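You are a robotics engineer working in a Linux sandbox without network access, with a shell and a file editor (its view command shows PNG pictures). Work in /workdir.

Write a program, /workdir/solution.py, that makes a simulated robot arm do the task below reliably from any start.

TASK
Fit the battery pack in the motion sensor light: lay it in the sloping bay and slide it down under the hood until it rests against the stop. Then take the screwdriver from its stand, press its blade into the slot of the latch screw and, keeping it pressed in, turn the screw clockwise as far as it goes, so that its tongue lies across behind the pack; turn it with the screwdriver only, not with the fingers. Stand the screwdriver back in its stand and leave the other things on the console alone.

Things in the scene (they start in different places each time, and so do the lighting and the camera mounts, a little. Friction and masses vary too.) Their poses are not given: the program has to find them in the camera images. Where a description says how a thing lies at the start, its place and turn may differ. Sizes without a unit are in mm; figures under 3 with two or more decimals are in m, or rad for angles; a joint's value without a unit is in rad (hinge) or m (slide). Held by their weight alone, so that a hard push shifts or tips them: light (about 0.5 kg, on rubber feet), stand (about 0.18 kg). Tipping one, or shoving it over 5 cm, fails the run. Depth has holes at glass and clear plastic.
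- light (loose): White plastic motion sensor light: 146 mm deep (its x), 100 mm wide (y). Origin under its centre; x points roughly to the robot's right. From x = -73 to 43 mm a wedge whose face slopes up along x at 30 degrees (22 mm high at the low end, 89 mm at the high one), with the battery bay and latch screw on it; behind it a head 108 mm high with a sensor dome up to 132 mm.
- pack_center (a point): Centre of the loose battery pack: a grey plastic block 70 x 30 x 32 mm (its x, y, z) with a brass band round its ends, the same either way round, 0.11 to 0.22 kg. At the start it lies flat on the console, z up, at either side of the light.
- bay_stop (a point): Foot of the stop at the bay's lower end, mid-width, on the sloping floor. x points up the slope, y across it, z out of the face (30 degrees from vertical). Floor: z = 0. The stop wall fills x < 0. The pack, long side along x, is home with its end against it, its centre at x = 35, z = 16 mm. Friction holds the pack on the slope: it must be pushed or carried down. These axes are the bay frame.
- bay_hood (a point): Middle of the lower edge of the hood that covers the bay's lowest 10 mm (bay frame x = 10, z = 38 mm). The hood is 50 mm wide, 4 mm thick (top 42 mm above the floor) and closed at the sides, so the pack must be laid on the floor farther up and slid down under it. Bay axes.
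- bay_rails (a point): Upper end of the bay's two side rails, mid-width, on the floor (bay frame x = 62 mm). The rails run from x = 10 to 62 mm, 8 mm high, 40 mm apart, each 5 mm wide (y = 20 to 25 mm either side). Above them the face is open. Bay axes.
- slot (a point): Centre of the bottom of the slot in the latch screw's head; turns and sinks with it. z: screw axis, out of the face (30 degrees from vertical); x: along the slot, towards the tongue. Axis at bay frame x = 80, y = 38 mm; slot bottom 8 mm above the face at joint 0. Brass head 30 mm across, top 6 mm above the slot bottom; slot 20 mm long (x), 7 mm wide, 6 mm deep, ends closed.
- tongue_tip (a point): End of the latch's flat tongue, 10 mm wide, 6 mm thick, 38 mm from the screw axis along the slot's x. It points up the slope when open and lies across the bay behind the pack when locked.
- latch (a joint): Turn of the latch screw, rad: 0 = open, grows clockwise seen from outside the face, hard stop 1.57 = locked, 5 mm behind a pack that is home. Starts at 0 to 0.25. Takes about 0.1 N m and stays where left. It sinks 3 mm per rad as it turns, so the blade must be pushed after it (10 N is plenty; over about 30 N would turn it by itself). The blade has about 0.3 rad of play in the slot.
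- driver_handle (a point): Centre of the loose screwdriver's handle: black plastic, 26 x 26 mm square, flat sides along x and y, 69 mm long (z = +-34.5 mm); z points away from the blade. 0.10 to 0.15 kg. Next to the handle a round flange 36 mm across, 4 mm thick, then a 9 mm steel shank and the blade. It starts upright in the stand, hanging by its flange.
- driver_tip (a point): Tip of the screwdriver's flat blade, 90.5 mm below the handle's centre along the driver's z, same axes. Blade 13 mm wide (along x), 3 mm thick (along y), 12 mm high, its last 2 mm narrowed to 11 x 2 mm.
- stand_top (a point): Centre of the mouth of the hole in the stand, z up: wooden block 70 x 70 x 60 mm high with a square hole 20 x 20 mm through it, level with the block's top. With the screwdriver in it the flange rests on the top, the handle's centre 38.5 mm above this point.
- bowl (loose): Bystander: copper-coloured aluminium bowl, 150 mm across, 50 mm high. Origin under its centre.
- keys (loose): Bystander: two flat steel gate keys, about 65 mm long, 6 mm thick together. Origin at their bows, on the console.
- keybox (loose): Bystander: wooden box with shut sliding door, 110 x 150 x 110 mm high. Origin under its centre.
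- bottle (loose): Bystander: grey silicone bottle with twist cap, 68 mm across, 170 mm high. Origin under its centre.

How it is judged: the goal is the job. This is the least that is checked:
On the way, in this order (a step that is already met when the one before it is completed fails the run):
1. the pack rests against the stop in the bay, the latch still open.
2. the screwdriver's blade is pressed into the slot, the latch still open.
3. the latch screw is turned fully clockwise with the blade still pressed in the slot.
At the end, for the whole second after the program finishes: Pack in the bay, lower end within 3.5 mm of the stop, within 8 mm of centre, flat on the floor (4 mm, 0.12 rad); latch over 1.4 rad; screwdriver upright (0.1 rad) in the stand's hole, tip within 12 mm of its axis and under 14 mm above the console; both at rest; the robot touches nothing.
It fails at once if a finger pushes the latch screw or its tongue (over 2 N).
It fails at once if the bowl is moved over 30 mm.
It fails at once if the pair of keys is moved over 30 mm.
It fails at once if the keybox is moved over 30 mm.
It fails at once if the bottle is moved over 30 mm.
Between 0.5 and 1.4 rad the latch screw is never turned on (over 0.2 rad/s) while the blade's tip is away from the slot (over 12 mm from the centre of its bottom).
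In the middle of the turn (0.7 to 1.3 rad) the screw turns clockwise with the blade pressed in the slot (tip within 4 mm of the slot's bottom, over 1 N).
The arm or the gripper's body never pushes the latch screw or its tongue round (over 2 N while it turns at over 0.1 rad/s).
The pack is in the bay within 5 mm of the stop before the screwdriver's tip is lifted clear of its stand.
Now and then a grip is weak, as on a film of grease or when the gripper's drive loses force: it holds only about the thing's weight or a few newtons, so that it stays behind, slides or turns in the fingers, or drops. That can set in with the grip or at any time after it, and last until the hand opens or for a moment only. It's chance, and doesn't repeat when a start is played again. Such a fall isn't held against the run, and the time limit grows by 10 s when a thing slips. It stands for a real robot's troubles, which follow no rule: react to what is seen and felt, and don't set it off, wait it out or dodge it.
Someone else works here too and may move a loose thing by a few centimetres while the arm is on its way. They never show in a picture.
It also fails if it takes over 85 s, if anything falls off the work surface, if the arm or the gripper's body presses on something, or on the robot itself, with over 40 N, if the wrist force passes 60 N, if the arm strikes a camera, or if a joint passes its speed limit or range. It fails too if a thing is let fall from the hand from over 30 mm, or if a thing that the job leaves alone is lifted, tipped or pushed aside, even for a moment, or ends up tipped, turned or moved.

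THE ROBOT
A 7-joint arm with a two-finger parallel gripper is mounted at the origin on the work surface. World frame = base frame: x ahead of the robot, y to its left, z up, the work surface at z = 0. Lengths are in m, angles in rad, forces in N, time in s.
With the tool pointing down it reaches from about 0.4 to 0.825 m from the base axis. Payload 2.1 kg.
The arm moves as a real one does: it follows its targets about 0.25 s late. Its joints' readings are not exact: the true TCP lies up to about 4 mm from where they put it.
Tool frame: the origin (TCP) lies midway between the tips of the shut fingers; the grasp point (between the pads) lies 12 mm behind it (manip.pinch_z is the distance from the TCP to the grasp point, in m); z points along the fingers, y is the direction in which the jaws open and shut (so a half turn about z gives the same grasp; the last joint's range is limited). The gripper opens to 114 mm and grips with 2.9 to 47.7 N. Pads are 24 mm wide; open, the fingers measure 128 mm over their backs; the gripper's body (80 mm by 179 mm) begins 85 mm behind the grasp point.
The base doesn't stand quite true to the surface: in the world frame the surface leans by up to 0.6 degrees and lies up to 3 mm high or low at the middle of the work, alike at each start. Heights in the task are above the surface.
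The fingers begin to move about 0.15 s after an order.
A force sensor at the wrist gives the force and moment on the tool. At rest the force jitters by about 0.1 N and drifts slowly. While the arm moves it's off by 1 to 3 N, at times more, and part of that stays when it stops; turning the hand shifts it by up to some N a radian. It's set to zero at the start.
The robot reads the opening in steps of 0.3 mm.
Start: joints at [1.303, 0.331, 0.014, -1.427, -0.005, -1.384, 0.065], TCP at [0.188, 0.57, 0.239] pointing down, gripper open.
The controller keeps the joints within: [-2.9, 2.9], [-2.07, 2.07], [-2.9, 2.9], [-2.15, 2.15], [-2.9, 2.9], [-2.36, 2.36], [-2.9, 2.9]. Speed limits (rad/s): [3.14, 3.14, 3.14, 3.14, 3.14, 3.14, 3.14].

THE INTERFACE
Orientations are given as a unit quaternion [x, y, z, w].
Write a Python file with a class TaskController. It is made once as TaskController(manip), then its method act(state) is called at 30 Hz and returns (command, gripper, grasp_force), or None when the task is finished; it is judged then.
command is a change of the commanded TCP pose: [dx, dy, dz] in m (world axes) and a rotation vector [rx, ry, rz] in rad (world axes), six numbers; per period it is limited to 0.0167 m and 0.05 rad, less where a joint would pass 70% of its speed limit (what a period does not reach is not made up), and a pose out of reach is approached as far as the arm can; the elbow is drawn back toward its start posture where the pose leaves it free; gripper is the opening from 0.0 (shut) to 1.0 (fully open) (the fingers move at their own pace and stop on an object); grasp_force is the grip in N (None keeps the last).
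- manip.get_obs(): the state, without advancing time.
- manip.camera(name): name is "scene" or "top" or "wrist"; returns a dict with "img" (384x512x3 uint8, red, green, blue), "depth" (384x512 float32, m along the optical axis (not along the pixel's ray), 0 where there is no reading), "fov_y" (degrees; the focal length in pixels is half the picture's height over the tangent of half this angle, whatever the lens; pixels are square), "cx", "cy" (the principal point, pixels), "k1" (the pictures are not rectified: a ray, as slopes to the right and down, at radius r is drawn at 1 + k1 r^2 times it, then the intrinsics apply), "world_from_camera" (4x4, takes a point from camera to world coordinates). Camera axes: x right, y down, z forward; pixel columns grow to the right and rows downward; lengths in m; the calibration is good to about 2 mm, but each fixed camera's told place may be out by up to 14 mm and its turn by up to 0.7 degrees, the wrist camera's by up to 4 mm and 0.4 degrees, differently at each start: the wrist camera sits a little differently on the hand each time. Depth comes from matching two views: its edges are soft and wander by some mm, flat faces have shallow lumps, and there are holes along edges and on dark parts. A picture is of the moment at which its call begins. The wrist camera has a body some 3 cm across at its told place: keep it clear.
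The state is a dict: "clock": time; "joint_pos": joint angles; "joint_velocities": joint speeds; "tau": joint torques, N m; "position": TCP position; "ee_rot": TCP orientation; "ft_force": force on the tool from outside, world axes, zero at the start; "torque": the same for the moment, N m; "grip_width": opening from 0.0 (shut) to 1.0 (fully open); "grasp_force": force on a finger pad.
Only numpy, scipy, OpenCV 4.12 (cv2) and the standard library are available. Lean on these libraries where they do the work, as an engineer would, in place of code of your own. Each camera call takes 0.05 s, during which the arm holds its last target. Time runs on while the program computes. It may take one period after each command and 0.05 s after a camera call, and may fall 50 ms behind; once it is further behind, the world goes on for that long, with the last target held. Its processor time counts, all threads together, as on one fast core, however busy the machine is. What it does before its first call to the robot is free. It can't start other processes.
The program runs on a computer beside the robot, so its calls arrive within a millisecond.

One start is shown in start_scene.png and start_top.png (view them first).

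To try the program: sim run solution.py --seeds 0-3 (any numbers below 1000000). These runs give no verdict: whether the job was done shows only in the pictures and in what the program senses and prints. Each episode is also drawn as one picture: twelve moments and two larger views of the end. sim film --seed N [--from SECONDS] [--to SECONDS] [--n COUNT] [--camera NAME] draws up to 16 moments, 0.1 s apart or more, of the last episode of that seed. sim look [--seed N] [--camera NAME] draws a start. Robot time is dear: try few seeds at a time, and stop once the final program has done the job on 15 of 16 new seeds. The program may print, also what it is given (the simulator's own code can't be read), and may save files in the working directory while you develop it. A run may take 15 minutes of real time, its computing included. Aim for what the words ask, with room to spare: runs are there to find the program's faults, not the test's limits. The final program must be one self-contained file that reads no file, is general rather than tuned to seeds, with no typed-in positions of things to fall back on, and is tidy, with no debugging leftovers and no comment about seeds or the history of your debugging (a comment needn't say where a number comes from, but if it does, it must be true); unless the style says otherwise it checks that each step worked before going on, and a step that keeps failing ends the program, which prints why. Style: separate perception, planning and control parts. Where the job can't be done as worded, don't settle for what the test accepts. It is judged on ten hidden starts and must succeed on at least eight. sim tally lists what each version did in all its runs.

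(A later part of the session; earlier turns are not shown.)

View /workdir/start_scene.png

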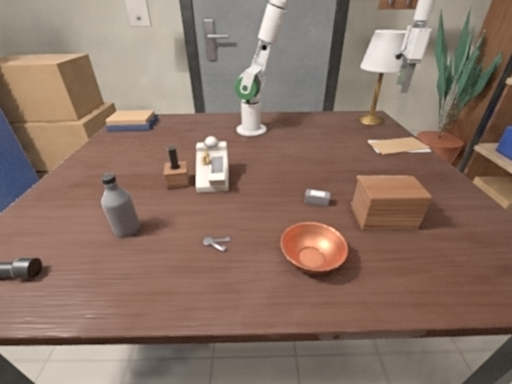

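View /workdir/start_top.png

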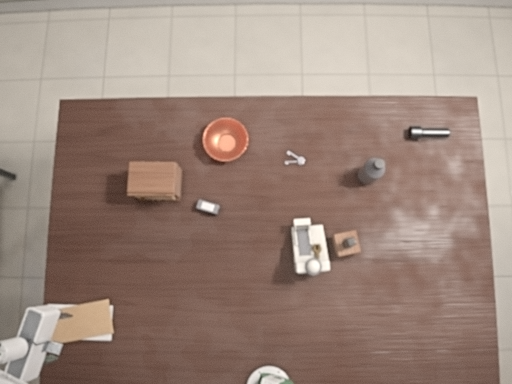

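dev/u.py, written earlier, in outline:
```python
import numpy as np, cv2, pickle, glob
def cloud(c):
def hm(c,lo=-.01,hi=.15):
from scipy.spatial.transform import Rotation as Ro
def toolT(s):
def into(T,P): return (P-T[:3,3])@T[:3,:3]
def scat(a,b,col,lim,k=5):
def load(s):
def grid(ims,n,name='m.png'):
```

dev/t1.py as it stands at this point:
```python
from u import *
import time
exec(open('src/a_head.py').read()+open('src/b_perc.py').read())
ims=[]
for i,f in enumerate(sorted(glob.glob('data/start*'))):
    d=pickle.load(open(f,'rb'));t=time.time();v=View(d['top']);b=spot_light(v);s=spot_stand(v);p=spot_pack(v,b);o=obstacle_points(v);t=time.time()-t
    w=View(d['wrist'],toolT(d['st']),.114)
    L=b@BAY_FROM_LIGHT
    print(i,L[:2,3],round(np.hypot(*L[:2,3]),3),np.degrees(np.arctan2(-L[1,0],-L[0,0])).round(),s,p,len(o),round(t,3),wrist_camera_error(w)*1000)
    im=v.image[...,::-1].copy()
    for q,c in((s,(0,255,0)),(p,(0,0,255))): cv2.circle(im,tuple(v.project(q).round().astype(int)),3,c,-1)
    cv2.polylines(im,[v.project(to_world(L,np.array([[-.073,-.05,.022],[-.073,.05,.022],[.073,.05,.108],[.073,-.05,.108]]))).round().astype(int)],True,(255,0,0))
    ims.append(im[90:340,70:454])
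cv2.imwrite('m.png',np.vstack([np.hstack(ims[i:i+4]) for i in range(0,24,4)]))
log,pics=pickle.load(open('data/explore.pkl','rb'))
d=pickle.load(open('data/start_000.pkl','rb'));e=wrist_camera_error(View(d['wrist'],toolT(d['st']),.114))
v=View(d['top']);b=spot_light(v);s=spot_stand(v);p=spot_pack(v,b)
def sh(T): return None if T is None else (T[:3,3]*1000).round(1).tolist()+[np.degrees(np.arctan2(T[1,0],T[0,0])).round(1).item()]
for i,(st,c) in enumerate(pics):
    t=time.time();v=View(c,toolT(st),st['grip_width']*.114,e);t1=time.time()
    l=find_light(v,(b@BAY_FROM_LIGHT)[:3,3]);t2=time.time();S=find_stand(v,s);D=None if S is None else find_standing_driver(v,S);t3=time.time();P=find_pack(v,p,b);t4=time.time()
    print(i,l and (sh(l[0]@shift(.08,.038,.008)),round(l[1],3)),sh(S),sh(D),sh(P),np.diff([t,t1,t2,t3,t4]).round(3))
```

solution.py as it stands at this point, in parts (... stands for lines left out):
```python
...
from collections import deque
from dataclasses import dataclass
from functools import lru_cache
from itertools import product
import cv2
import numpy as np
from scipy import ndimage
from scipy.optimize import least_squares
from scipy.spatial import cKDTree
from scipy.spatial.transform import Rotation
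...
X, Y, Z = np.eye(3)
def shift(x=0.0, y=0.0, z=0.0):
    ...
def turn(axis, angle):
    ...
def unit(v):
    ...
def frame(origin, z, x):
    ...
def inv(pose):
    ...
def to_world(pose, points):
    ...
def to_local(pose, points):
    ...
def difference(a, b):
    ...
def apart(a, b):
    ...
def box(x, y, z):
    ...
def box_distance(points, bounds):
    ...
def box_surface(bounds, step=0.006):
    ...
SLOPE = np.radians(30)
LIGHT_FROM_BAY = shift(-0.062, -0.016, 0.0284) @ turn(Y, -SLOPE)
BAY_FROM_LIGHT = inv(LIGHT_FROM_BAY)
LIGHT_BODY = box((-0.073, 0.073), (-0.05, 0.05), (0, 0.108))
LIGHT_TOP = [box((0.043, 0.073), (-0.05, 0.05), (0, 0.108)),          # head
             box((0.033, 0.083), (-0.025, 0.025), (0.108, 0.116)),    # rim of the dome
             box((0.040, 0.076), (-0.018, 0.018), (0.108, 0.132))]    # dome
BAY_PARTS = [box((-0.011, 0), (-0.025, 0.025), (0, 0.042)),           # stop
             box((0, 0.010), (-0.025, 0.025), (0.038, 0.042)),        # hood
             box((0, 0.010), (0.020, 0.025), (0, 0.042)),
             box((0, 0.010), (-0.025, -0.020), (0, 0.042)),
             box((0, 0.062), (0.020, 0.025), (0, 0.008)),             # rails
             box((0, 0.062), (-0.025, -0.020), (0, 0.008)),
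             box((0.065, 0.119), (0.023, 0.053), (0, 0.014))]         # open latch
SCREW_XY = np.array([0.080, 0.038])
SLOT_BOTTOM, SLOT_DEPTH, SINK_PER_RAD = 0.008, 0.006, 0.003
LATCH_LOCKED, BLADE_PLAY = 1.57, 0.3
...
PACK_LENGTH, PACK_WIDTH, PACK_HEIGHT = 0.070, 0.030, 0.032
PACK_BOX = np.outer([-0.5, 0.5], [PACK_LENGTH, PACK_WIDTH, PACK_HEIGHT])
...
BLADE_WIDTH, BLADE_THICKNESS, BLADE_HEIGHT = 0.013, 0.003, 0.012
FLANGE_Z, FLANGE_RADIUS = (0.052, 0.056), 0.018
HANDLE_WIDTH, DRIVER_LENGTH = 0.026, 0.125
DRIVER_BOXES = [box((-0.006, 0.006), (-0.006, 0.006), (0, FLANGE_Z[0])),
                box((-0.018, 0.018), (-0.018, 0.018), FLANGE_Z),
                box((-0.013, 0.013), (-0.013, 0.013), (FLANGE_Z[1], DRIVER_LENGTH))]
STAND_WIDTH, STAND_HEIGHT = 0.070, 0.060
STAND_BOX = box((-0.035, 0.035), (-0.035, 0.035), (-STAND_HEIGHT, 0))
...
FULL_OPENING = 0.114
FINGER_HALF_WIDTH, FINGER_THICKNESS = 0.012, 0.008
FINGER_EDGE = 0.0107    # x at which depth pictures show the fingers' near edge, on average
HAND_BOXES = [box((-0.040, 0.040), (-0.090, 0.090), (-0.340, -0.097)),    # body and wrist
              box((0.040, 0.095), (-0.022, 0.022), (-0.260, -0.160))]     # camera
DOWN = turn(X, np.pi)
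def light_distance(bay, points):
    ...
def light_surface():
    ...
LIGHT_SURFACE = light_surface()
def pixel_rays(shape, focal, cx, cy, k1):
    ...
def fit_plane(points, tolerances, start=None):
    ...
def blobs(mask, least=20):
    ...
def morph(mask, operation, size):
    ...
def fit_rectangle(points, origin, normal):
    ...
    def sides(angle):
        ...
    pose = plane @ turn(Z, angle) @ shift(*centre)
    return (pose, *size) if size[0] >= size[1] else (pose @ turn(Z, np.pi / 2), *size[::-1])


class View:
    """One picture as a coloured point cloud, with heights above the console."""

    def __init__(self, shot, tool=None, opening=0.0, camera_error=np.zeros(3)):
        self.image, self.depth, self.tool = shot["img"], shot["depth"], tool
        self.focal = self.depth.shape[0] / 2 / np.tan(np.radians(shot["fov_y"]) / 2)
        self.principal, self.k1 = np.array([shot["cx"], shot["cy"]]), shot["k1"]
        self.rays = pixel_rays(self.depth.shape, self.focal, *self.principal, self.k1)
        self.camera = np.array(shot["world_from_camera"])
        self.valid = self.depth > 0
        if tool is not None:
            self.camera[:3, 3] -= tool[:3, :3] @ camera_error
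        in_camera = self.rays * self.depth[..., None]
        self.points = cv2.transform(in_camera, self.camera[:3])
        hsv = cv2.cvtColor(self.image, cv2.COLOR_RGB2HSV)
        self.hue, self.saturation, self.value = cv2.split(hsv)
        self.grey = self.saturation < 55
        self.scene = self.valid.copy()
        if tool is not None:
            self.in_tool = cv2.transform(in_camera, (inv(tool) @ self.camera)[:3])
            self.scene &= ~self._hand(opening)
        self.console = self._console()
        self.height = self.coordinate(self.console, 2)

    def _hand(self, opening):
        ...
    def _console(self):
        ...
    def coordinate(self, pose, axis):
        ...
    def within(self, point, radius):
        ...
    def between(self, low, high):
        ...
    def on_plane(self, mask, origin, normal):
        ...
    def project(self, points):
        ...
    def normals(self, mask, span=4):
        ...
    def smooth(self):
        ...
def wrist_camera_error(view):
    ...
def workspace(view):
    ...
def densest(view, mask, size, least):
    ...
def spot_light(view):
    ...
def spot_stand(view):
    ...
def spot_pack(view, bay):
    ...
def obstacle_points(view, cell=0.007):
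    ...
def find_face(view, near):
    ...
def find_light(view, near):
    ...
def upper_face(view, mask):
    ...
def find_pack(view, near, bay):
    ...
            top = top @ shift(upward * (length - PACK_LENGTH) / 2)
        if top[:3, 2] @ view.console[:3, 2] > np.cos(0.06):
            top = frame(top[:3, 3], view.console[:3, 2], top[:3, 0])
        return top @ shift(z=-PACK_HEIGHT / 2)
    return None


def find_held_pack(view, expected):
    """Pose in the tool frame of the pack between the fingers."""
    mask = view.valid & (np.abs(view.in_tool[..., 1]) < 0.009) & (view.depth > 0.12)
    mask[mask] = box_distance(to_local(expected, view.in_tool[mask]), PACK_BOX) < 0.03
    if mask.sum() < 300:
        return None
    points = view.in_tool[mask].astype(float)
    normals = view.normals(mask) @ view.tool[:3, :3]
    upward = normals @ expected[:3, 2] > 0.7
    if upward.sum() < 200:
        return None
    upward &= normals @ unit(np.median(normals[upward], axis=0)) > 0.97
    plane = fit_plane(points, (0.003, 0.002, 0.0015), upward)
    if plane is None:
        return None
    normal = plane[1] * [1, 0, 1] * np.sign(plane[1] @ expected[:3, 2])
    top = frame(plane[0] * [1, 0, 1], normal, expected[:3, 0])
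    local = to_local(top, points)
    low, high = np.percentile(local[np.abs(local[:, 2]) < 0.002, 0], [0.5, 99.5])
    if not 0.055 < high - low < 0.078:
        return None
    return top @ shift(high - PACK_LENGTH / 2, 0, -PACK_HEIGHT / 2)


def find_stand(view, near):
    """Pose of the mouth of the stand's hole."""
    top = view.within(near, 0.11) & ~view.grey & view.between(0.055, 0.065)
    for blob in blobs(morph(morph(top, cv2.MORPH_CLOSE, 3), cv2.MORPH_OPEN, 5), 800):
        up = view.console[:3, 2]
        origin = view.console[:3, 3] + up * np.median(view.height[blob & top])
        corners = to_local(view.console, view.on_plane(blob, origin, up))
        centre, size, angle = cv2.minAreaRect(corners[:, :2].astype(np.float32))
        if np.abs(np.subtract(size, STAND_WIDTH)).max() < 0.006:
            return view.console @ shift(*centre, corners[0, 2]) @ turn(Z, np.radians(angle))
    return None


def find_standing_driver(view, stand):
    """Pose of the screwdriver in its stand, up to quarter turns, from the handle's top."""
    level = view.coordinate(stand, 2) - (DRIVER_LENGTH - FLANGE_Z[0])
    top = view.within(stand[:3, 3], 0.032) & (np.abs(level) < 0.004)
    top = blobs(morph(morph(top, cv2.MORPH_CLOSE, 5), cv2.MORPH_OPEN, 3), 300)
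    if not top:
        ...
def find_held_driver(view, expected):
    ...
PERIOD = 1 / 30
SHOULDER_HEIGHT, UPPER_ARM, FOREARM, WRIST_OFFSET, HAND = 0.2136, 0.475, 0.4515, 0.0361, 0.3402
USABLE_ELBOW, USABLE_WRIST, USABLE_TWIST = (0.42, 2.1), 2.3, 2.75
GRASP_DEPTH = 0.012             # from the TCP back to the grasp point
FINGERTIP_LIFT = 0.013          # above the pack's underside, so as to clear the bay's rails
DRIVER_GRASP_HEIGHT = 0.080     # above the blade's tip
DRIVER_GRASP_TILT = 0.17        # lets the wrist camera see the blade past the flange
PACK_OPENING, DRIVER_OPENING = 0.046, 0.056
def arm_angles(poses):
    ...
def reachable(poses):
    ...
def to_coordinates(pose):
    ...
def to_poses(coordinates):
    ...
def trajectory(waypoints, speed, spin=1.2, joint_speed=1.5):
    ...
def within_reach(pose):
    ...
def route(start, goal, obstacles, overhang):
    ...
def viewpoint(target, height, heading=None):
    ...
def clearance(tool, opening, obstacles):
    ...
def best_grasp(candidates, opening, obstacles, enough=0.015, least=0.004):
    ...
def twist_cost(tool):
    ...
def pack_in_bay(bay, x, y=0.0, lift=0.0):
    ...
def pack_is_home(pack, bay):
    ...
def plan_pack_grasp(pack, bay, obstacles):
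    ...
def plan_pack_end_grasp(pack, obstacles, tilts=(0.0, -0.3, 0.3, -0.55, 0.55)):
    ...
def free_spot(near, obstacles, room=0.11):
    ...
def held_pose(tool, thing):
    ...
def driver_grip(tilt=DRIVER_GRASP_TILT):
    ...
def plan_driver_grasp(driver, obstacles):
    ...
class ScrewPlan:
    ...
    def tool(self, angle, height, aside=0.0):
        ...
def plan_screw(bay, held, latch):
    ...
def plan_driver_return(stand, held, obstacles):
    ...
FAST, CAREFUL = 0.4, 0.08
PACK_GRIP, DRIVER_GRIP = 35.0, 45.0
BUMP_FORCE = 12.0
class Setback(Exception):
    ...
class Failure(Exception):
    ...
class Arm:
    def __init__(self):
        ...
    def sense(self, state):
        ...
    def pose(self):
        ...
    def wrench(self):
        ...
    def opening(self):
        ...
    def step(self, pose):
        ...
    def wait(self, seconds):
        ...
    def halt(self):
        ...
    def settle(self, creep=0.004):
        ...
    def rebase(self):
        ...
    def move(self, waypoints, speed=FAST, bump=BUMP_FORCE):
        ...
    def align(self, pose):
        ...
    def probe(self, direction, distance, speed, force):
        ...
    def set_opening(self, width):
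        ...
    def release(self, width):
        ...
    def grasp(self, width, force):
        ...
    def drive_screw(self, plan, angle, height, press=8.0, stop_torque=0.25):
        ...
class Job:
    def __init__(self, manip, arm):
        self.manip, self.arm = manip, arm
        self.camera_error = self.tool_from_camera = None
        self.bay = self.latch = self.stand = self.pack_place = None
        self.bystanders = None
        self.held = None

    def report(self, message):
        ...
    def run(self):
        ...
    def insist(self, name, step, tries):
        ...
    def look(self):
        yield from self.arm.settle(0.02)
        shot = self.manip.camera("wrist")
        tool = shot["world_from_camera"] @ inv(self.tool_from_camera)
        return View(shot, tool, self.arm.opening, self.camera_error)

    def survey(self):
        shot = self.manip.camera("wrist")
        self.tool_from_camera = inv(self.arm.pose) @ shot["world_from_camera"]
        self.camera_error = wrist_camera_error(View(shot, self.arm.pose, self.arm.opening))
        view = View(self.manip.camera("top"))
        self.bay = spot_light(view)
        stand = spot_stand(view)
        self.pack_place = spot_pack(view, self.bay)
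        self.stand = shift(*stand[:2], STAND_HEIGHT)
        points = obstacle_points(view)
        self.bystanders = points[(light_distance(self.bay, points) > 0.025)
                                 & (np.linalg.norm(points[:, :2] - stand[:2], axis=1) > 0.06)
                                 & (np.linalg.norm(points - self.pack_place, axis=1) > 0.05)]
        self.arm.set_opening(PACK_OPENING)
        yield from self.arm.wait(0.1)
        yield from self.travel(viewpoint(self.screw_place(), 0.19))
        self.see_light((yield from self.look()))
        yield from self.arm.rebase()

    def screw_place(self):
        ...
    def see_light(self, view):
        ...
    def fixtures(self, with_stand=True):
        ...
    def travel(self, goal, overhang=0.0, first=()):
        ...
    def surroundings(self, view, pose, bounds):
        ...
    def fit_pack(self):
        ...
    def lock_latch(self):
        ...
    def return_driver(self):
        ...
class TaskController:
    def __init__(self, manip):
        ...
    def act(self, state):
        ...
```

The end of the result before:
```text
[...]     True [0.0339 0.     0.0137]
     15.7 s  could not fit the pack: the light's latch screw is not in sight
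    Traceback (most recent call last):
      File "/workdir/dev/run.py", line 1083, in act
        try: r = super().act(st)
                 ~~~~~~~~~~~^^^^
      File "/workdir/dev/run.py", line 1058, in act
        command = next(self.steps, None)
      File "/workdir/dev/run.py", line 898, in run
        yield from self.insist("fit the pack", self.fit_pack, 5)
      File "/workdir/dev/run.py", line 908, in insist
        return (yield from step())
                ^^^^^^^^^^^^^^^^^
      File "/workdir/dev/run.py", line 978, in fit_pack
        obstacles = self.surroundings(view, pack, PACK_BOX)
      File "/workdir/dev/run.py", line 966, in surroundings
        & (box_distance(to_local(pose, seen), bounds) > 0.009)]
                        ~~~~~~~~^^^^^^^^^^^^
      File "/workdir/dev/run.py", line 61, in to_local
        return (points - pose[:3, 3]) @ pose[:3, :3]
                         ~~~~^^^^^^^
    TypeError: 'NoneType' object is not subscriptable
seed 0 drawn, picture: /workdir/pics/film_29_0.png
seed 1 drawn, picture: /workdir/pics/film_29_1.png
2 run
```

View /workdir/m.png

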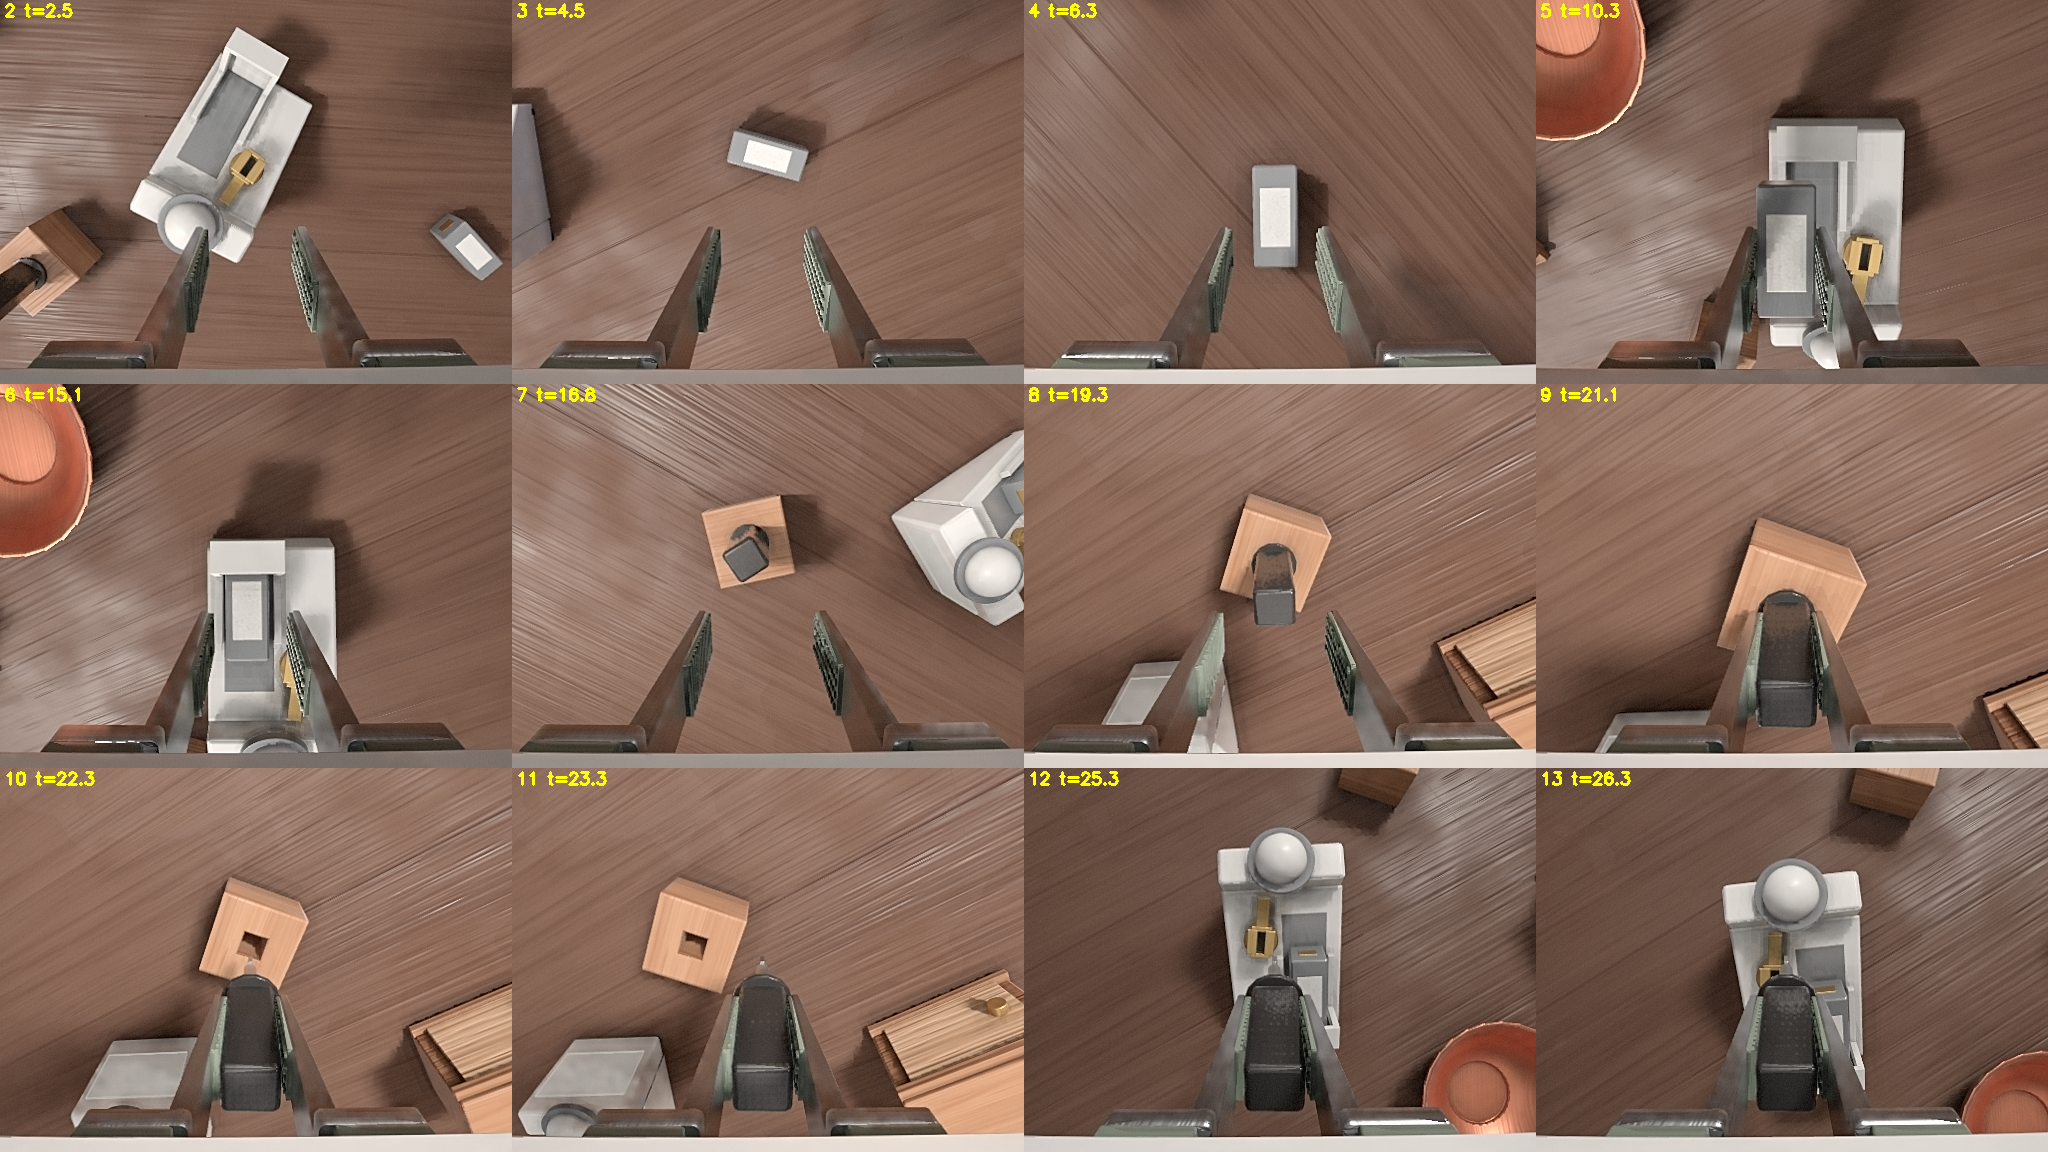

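```bash
cd /workdir; cat > dev/t2.py <<'E'
from u import *
exec(open('solution.py').read())
S,P=load(0)
def V(p):
    n,c,st,j=p;return View(c,c['world_from_camera']@inv(j['tool_from_camera']),st['grip_width']*.114,j['camera_error'])
ims=[];dd=[]
for i in (10,11,12,13):
    c=P[i][1];ims.append(cv2.resize(c['img'][170:250,210:290,::-1],(400,400),interpolation=cv2.INTER_CUBIC))
    d=cv2.applyColorMap(np.uint8(np.clip((c['depth']-.17)/.2,0,1)*255),cv2.COLORMAP_TURBO);d[c['depth']==0]=0
    dd.append(cv2.resize(d[170:250,210:290],(400,400),interpolation=cv2.INTER_NEAREST))
sc=[]
for PP,i in ((P,5),(load(1)[1],5),(P,9),(P,11)):
    v=V(PP[i]);m=v.valid&(abs(v.in_tool[...,1])<.008);p=v.in_tool[m]
    sc.append(scat(p[:,0],p[:,2],np.clip(v.image[m].astype(int)*2+60,0,255),((-50,50),(-80,80)),4))
cv2.imwrite('m.png',np.vstack([np.hstack(ims),np.hstack(dd),np.hstack(sc)]))
for st,T,n,g,_ in S[::2]:
    if 7<st['clock']<9 or 11.8<st['clock']<14.2: print(round(st['clock'],2),n[-2],(st['position']-T[:3,3])*1000,st['ft_force'].round(1),st['torque'].round(2),round(st['grip_width']*114,1),round(st['grasp_force'],1))
E
python3 dev/t2.py
```

View /workdir/m.png

```text
7.05 move [-2.286  -1.9247 19.3502] [ 0.3 -0.7  0.8] [-0.07  0.05 -0.01] 45.9 0.0
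7.12 wait [-1.7735 -1.2322 12.8426] [-0.1  0.6  0.6] [-0.06  0.03 -0.  ] 45.9 0.0
7.18 wait [-1.3705 -0.6984  7.7626] [-0.2  0.5  0.5] [-0.07  0.04  0.01] 45.9 0.0
7.25 wait [-1.0486 -0.3873  4.3855] [-0.   0.3 -0.6] [-0.06  0.05 -0.01] 45.9 0.0
7.32 settle [-0.7661 -0.2766  2.4054] [0.4 0.1 0.1] [-0.07  0.04 -0.  ] 45.9 0.0
7.38 settle [-0.5661 -0.2431  1.3016] [ 0.3 -0.1  0.3] [-0.06  0.03 -0.01] 45.9 0.0
7.45 wait [-0.4353 -0.2358  0.6966] [0.3 0.1 0.2] [-0.07  0.03  0.  ] 45.9 0.0
7.52 wait [-0.3587 -0.2076  0.3445] [ 0.4 -0.1  0.1] [-0.06  0.04 -0.  ] 45.9 0.0
7.58 wait [-0.322  -0.1754  0.1411] [ 0.5 -0.   0.2] [-0.06  0.04 -0.  ] 45.6 0.0
7.65 wait [-0.2752 -0.1228  0.0249] [ 0.2 -0.1  0.2] [-0.05  0.03 -0.01] 39.4 0.0
7.72 grasp [-0.1409 -0.13   -0.0611] [-0.3  0.7  0.6] [-0.12 -0.08 -0.03] 31.4 0.8
7.78 grasp [ 0.1689 -0.3843 -0.0638] [0.3 0.1 0.2] [-0.07  0.05 -0.01] 30.1 35.0
7.85 move [ 0.1622 -0.3842 -1.5497] [0.2 0.  0.8] [-0.06  0.06 -0.02] 30.1 35.0
7.92 move [ 0.1577 -0.3835 -8.967 ] [0.1 0.4 1.2] [-0.04  0.02 -0.01] 30.1 35.0
7.98 move [  0.1486  -0.3828 -22.3059] [0.4 0.1 1.2] [-0.02 -0.02 -0.02] 30.1 35.0
8.05 move [  0.0728  -0.5099 -41.4494] [ 0.8  0.4 -2.8] [-0.11  0.   -0.01] 30.1 35.0
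8.12 move [ -2.9851   0.8053 -63.5514] [-0.7 -0.  -2.3] [-0.18  0.13 -0.01] 30.1 35.0
8.18 move [ -5.6614   3.4063 -81.6654] [-1.2  2.  -2.5] [0.01 0.2  0.02] 30.1 35.0
8.25 move [ -5.1037   1.4152 -91.449 ] [ 0.7 -1.  -2.7] [-0.12  0.09  0.01] 30.1 35.0
8.32 move [ -5.8752  -3.6905 -90.655 ] [-0.2 -1.  -2. ] [-0.12  0.06  0.01] 30.1 35.0
8.38 move [ -8.2631 -11.5146 -81.1066] [-0.6 -1.2 -0.3] [-0.11  0.08 -0.  ] 30.1 35.0
8.45 move [-12.3625 -21.2648 -65.3962] [-1.9 -1.  -0.6] [-0.15  0.08 -0.  ] 30.1 35.0
8.52 move [-17.9931 -31.8302 -46.6282] [-0.9  1.3 -0.9] [-0.12  0.07  0.  ] 30.1 35.0
8.58 move [-23.6232 -41.6961 -30.7781] [ 0.1 -0.3 -2. ] [-0.15  0.07  0.01] 30.1 35.0
8.65 move [-28.568  -49.9478 -19.5126] [-0.1 -3.4 -2.5] [-0.14  0.07  0.  ] 30.1 35.0
8.72 move [-32.764  -56.9201 -12.1439] [-0.6 -2.5  0.5] [-0.36  0.17  0.  ] 30.1 35.0
8.78 move [-33.5555 -58.8204  -6.934 ] [ 2.7 -0.3 -1.3] [-0.16  0.06  0.  ] 30.1 35.0
8.85 move [-33.4006 -58.6803  -4.2949] [-1.4  0.7 -3. ] [-0.08  0.   -0.01] 30.1 35.0
8.92 move [-32.9815 -58.0047  -3.0179] [-0.1  0.1 -0.3] [-0.09 -0.08  0.01] 30.1 35.0
8.98 move [-33.3249 -57.763   -2.2171] [-0.3 -1.   0. ] [-0.13 -0.02 -0.01] 30.1 35.0
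11.83 settle [-0.3408  0.8382 -0.072 ] [ 0.5 -0.9 -1.8] [-0.14 -0.22 -0.02] 30.1 35.0
11.9 probe [-0.0663  0.604   0.4524] [ 0.8 -1.  -1.8] [-0.14 -0.21 -0.02] 30.1 35.0
11.97 probe [0.2203 0.2866 0.9957] [ 0.6 -0.8 -1.8] [-0.14 -0.22 -0.01] 30.1 35.0
12.03 probe [ 0.4792 -0.0278  1.4449] [ 0.6 -1.2 -1.9] [-0.14 -0.21  0.  ] 30.1 35.0
12.1 probe [ 0.6362 -0.269   1.7255] [ 0.6 -1.  -2. ] [-0.15 -0.2   0.  ] 30.1 35.0
12.17 probe [ 0.7207 -0.4517  1.8849] [ 0.6 -1.  -2. ] [-0.15 -0.2  -0.  ] 30.1 35.0
12.23 probe [ 0.7555 -0.5739  1.9661] [ 0.6 -0.7 -1.6] [-0.13 -0.21  0.01] 30.1 35.0
12.3 probe [ 0.7825 -0.6482  2.0154] [ 0.3 -0.6 -1.9] [-0.13 -0.2  -0.  ] 30.1 35.0
12.37 probe [ 0.8078 -0.6921  2.0468] [ 0.6 -0.6 -1.9] [-0.13 -0.2  -0.  ] 30.1 35.0
12.43 probe [ 0.8077 -0.7183  2.061 ] [ 0.2 -0.6 -1.5] [-0.13 -0.22 -0.02] 30.1 35.0
12.5 probe [ 0.8115 -0.7361  2.061 ] [ 0.6 -0.5 -1.6] [-0.14 -0.21 -0.  ] 30.1 35.0
12.57 probe [ 0.8264 -0.7358  2.0732] [ 0.6 -0.2 -1.8] [-0.14 -0.21 -0.02] 30.1 35.0
12.63 probe [ 0.8193 -0.7235  2.0756] [ 0.3 -0.6 -1.3] [-0.14 -0.21 -0.02] 30.1 35.0
12.7 probe [ 1.0978 -0.8555  2.4254] [ 1.  -1.1 -0.1] [-0.14 -0.16  0.01] 30.1 35.0
12.77 probe [-0.0407 -0.2866 -0.0518] [ 1.2 -1.3  1.5] [-0.11 -0.12 -0.01] 30.1 35.0
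12.83 move [-0.1807 -0.1834 -0.497 ] [ 1.6 -1.3  3.2] [-0.09 -0.07 -0.  ] 30.1 35.0
12.9 move [-0.3516 -0.0842 -0.8266] [ 1.6 -1.2  3. ] [-0.11 -0.03 -0.01] 30.1 35.0
12.97 move [-0.5685  0.0555 -0.8954] [ 1.7 -1.5  3.1] [-0.11 -0.06  0.01] 30.1 35.0
13.03 move [-1.5443  0.5352 -0.2579] [ 2.1 -1.4  2.4] [-0.1  -0.2  -0.01] 30.1 35.0
13.1 move [-3.4778  1.3665  0.9478] [ 2.8 -1.   1.7] [-0.1  -0.37 -0.03] 30.1 35.0
13.17 move [-5.5902  2.3367  2.2855] [ 2.9 -1.   1.6] [-0.1  -0.48 -0.05] 30.1 35.0
13.23 move [-8.0069  3.1992  3.8308] [ 1.4 -0.9 -0.6] [-0.15 -0.31 -0.01] 30.1 35.0
13.3 move [-9.0467  3.5702  4.3987] [ 0.9 -1.1 -0.8] [-0.11 -0.11 -0.  ] 30.1 35.0
13.37 move [-7.895   3.0353  3.723 ] [ 0.6 -0.6 -1. ] [-0.13 -0.16 -0.01] 30.1 35.0
13.43 wait [-5.9165  2.1088  2.5059] [ 0.1 -0.5 -0.4] [-0.12 -0.18 -0.01] 30.1 35.0
13.5 wait [-4.1649  1.272   1.4239] [ 0.4 -0.7 -1.3] [-0.13 -0.19 -0.01] 30.1 35.0
13.57 wait [-2.9555  0.6839  0.6446] [ 0.5 -0.7 -0.9] [-0.09 -0.14  0.  ] 30.1 35.0
13.63 settle [-2.9345  0.7332  0.5273] [-0.6 -0.5  0.5] [-0.03  0.09  0.  ] 30.1 35.0
13.7 probe [-3.1593  0.8498  0.624 ] [-0.4 -0.4  0.5] [ 0.02  0.07 -0.01] 30.1 35.0
13.77 probe [-3.5754  1.059   0.8726] [-0.6 -0.5  1. ] [-0.02  0.08 -0.01] 30.1 35.0
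13.83 probe [-3.9831  1.309   1.0859] [-1.4 -0.8  1.4] [-0.02  0.26  0.02] 30.1 35.0
13.9 probe [-4.3605  1.5314  1.2926] [-2.3 -0.7  2.9] [0.01 0.53 0.03] 30.1 35.0
13.97 release [-0.7474 -0.2252 -1.0498] [-3.6 -0.7  4.5] [0.03 0.87 0.06] 30.1 35.0
14.03 release [-0.6967 -0.1806 -1.1078] [-4.7 -0.3  5.9] [0.09 1.18 0.09] 30.1 35.0
14.1 release [-0.6917 -0.1745 -1.1032] [-4.8 -0.5  5.8] [0.03 1.18 0.1 ] 30.1 35.0
14.17 release [ 4.8463 -0.3918 -2.3871] [ 0.8 -0.2  0.9] [-0.19 -0.06  0.01] 33.0 0.4
```

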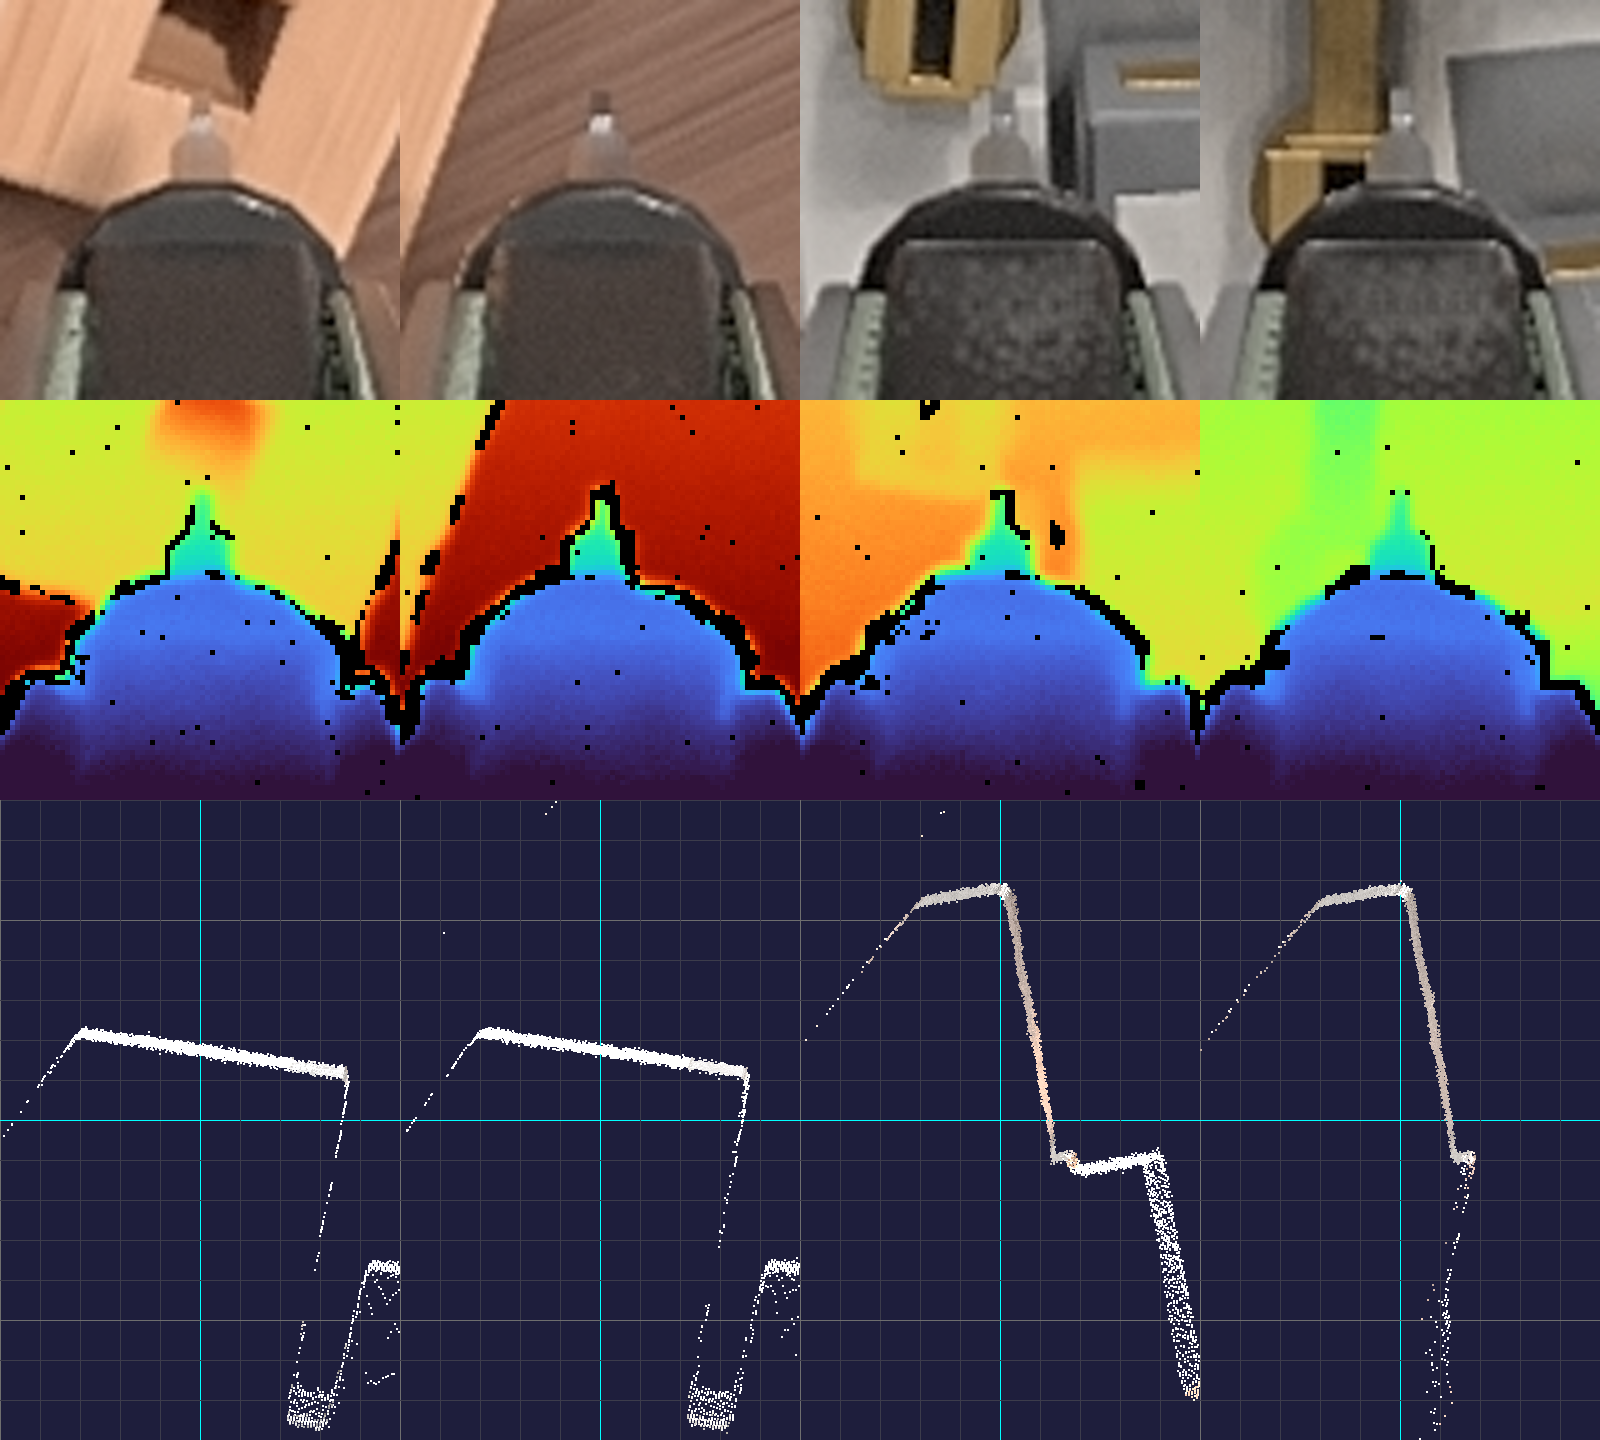

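```bash
cd /workdir; python3 - <<'E'
import re
s=open('src/b_perc.py').read()
a=s.index('def find_held_pack');b=s.index('def find_stand')
open('src/b_perc.py','w').write(s[:a]+s[b:])
E
cat > src/c_drv.py <<'E'
# ---- The wrist camera: what is in the hand ---------------------------------------------
# The flat pads leave a held thing free only to slide and turn in the tool's x-z plane.


def held_profile(view, reach):
    """Tool-frame points in the thin slice midway between the fingers."""
    x, y, z = cv2.split(view.in_tool)
    mask = view.valid & (np.abs(y) < 0.007) & (np.abs(x) < 0.075) & (z > -0.095) & (z < reach)
    return view.in_tool[mask].astype(float) * [1, 0, 1]


def flat_side(profile, expected, axis):
    """The pose `expected`, turned about y and shifted along `axis` onto the fullest straight
    run of the profile that faces along that axis."""
    if len(profile) < 300:
        return None

    def fullest(pose):
        counts, edges = np.histogram(profile[::3] @ pose[:3, axis], 150, (-0.15, 0.15))
        pairs = counts[1:] + counts[:-1]
        return pairs.max(), edges[pairs.argmax() + 1]

    pose = max((turn(Y, angle) @ expected for angle in np.arange(-0.9, 0.91, 0.04)),
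               key=lambda pose: fullest(pose)[0])
    normal, level = pose[:3, axis], fullest(pose)[1]
    for tolerance in (0.002, 0.0015, 0.001):
        run = profile[np.abs(profile @ normal - level) < tolerance]
        if len(run) < 200:
            return None
        fitted = np.insert(np.linalg.eigh(np.cov(run[:, ::2].T))[1][:, 0], 1, 0)
        normal = fitted * np.sign(fitted @ normal)
        level = run.mean(0) @ normal
    pose = turn(Y, np.arcsin(np.cross(pose[:3, axis], normal)[1])) @ pose
    pose[:3, 3] = run.mean(0)
    return pose


def find_held_pack(view, expected):
    """Pose of the pack in the tool frame, from its top face."""
    profile = held_profile(view, 0.02)
    top = flat_side(profile, expected, 2)
    if top is None:
        return None
    local = to_local(top, profile)
    low, high = np.percentile(local[np.abs(local[:, 2]) < 0.0015, 0], [0.5, 99.5])
    if not 0.05 < high - low < 0.078:
        return None
    return top @ shift(high - PACK_LENGTH / 2, 0, -PACK_HEIGHT / 2)


def find_held_driver(view, expected):
    """Pose of the screwdriver in the tool frame, x towards the camera, from its handle."""
    profile = held_profile(view, 0.035)
    side = flat_side(profile, expected, 0)
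    if side is None:
        return None
    x, _, z = to_local(side, profile).T
    corner = np.percentile(z[np.abs(x) < 0.001], 99.5)
    end = z[(x < -0.004) & (x > -0.018) & (np.abs(z - corner) < 0.006)]
    top = np.median(end) if len(end) > 50 else corner
    return side @ shift(-HANDLE_WIDTH / 2, 0, top - DRIVER_LENGTH)


def blade_evidence(view, held):
    """Positive if the blade lies along the held frame's x, negative if along its y."""
    driver = view.tool @ held

    def silhouette(points):
        mask = np.zeros(view.depth.shape, np.uint8)
        pixels = (view.project(to_world(driver, points)) * 16).astype(np.int32)
        return cv2.fillConvexPoly(mask, cv2.convexHull(pixels), 1, shift=4) > 0

    blade = box_surface(np.outer([-0.5, 0.5], [BLADE_WIDTH, BLADE_THICKNESS, 0.011]), 0.1) + Z * 0.0065
    ring = np.array([turn(Z, angle)[:3, 0] for angle in np.linspace(0, 2 * np.pi, 24)])
    hidden = (silhouette(ring * FLANGE_RADIUS + Z * FLANGE_Z[0])
              | silhouette(np.vstack([ring * 0.0045 + Z * z for z in (BLADE_HEIGHT, FLANGE_Z[0])])))
    along, across = silhouette(blade), silhouette(blade[:, [1, 0, 2]])
    tip_depth = to_local(view.camera, driver[:3, 3])[2]
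    solid = np.where(view.valid, view.depth < tip_depth + 0.012, 0.5)
    only_along, only_across = along & ~across & ~hidden, across & ~along & ~hidden
    if min(only_along.sum(), only_across.sum()) < 8:
        return 0.0
    return solid[only_along].mean() - solid[only_across].mean()


E
cat > dev/t3.py <<'E'
from u import *
exec(open('solution.py').read())
S,P=load(0)
def V(p):
    n,c,st,j=p;return View(c,c['world_from_camera']@inv(j['tool_from_camera']),st['grip_width']*.114,j['camera_error'])
def sh(T): return None if T is None else (T[:3,3]*1000).round(1).tolist()+[round(np.arcsin(T[0,2]),3).item()]
print(sh(P[5][3]['held']),sh(find_held_pack(V(P[5]),P[5][3]['held'])))
for i in range(9,14):
    v=V(P[i]);h=find_held_driver(v,P[i][3]['held']);print(sh(P[i][3]['held']),sh(h),blade_evidence(v,h))
v=V(P[3]);j=P[3][3];J=Job(None,None);J.__dict__.update(j)
pack=find_pack(v,j['pack_place'],j['bay']);o=J.surroundings(v,pack,PACK_BOX);L=to_local(pack,o);print(L[np.linalg.norm(L,axis=1)<.1])
for t in (0,.15,-.15):
    print(t,[ (reachable(pack@turn(Z,f)@turn(Y,t)@DOWN),twist_cost(pack@turn(Z,f)@turn(Y,t)@DOWN),clearance(pack@turn(Z,f)@turn(Y,t)@DOWN,.046,o)) for f in (0,np.pi)], np.array(arm_angles(pack_in_bay(j['bay'],.035)@turn(Y,t)@DOWN)).T)
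for st,T,*_ in S[::60]:
    print(np.array(arm_angles(toolT(st))).T,st['joint_pos'][[3,5,6,2]])
E
cat src/*.py > solution.py; python3 dev/t3.py
```

```text
[0.2, 0.0, -1.2, 0.15] [-0.5, -0.0, -1.3, 0.153]
[13.5, -0.0, 66.8, -0.17] [11.4, -0.0, 66.7, -0.183] 0.0
[13.5, -0.0, 66.8, -0.17] [11.3, -0.0, 66.7, -0.181] 0.27455357142857145
[13.5, -0.0, 66.8, -0.17] [11.6, -0.0, 66.7, -0.184] 0.2834210526315789
[13.5, -0.0, 66.8, -0.17] [11.1, -0.0, 66.9, -0.18] 0.3284015486725664
[13.5, -0.0, 66.8, -0.17] [11.5, -0.0, 66.8, -0.185] 0.17619047619047618
[]
0 [(True, np.float64(0.1843380041586301), np.float64(-0.011034438512480982)), (True, np.float64(0.28690089387983886), np.float64(-0.011034438512480982))] [[1.242  1.6081 0.4163]]
0.15 [(True, np.float64(0.15323930756623158), np.float64(-0.008753207490068717)), (True, np.float64(0.2508594349854467), np.float64(0.027073205803716367))] [[1.1102 1.7751 0.4076]]
-0.15 [(True, np.float64(0.22037946305302225), np.float64(0.027073205803716353)), (True, np.float64(0.31799959047223736), np.float64(-0.008753207490068724))] [[1.3734 1.4382 0.4402]]
[[1.424  1.3807 0.0604]] [-1.4273 -1.3803  0.0664  0.0174]
[[1.7709 1.2341 0.0687]] [-1.705  -1.2359 -0.0131 -0.4518]
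[[1.8644 1.1782 0.0797]] [-1.7999 -1.1783  0.0132 -0.4509]
[[ 1.9366  0.9448 -1.4345]] [-1.9129 -0.9515 -1.4732 -0.1484]
[[ 1.9607  0.8828 -1.4566]] [-1.943  -0.8886 -1.4908 -0.1066]
[[1.2633 1.5611 0.4785]] [-1.2664 -1.5595  0.4853  0.0151]
[[1.5239 1.2772 0.4991]] [-1.5277 -1.2758  0.5078  0.0193]
[[1.5074 1.2648 0.4933]] [-1.5157 -1.2621  0.512   0.0441]
[[1.8341 1.235  0.1012]] [-1.8623 -1.234   0.1173  0.1897]
[[ 1.9377  1.1022 -1.1969]] [-1.9541 -1.1027 -1.1882  0.1106]
[[ 2.0577  0.8748 -1.7682]] [-2.0603 -0.8754 -1.7631  0.0153]
[[ 1.9516  1.0761 -1.8183]] [-1.9441 -1.0755 -1.8207 -0.0533]
[[ 1.3208  1.6198 -2.534 ]] [-1.2985 -1.6253 -2.5732 -0.1369]
```

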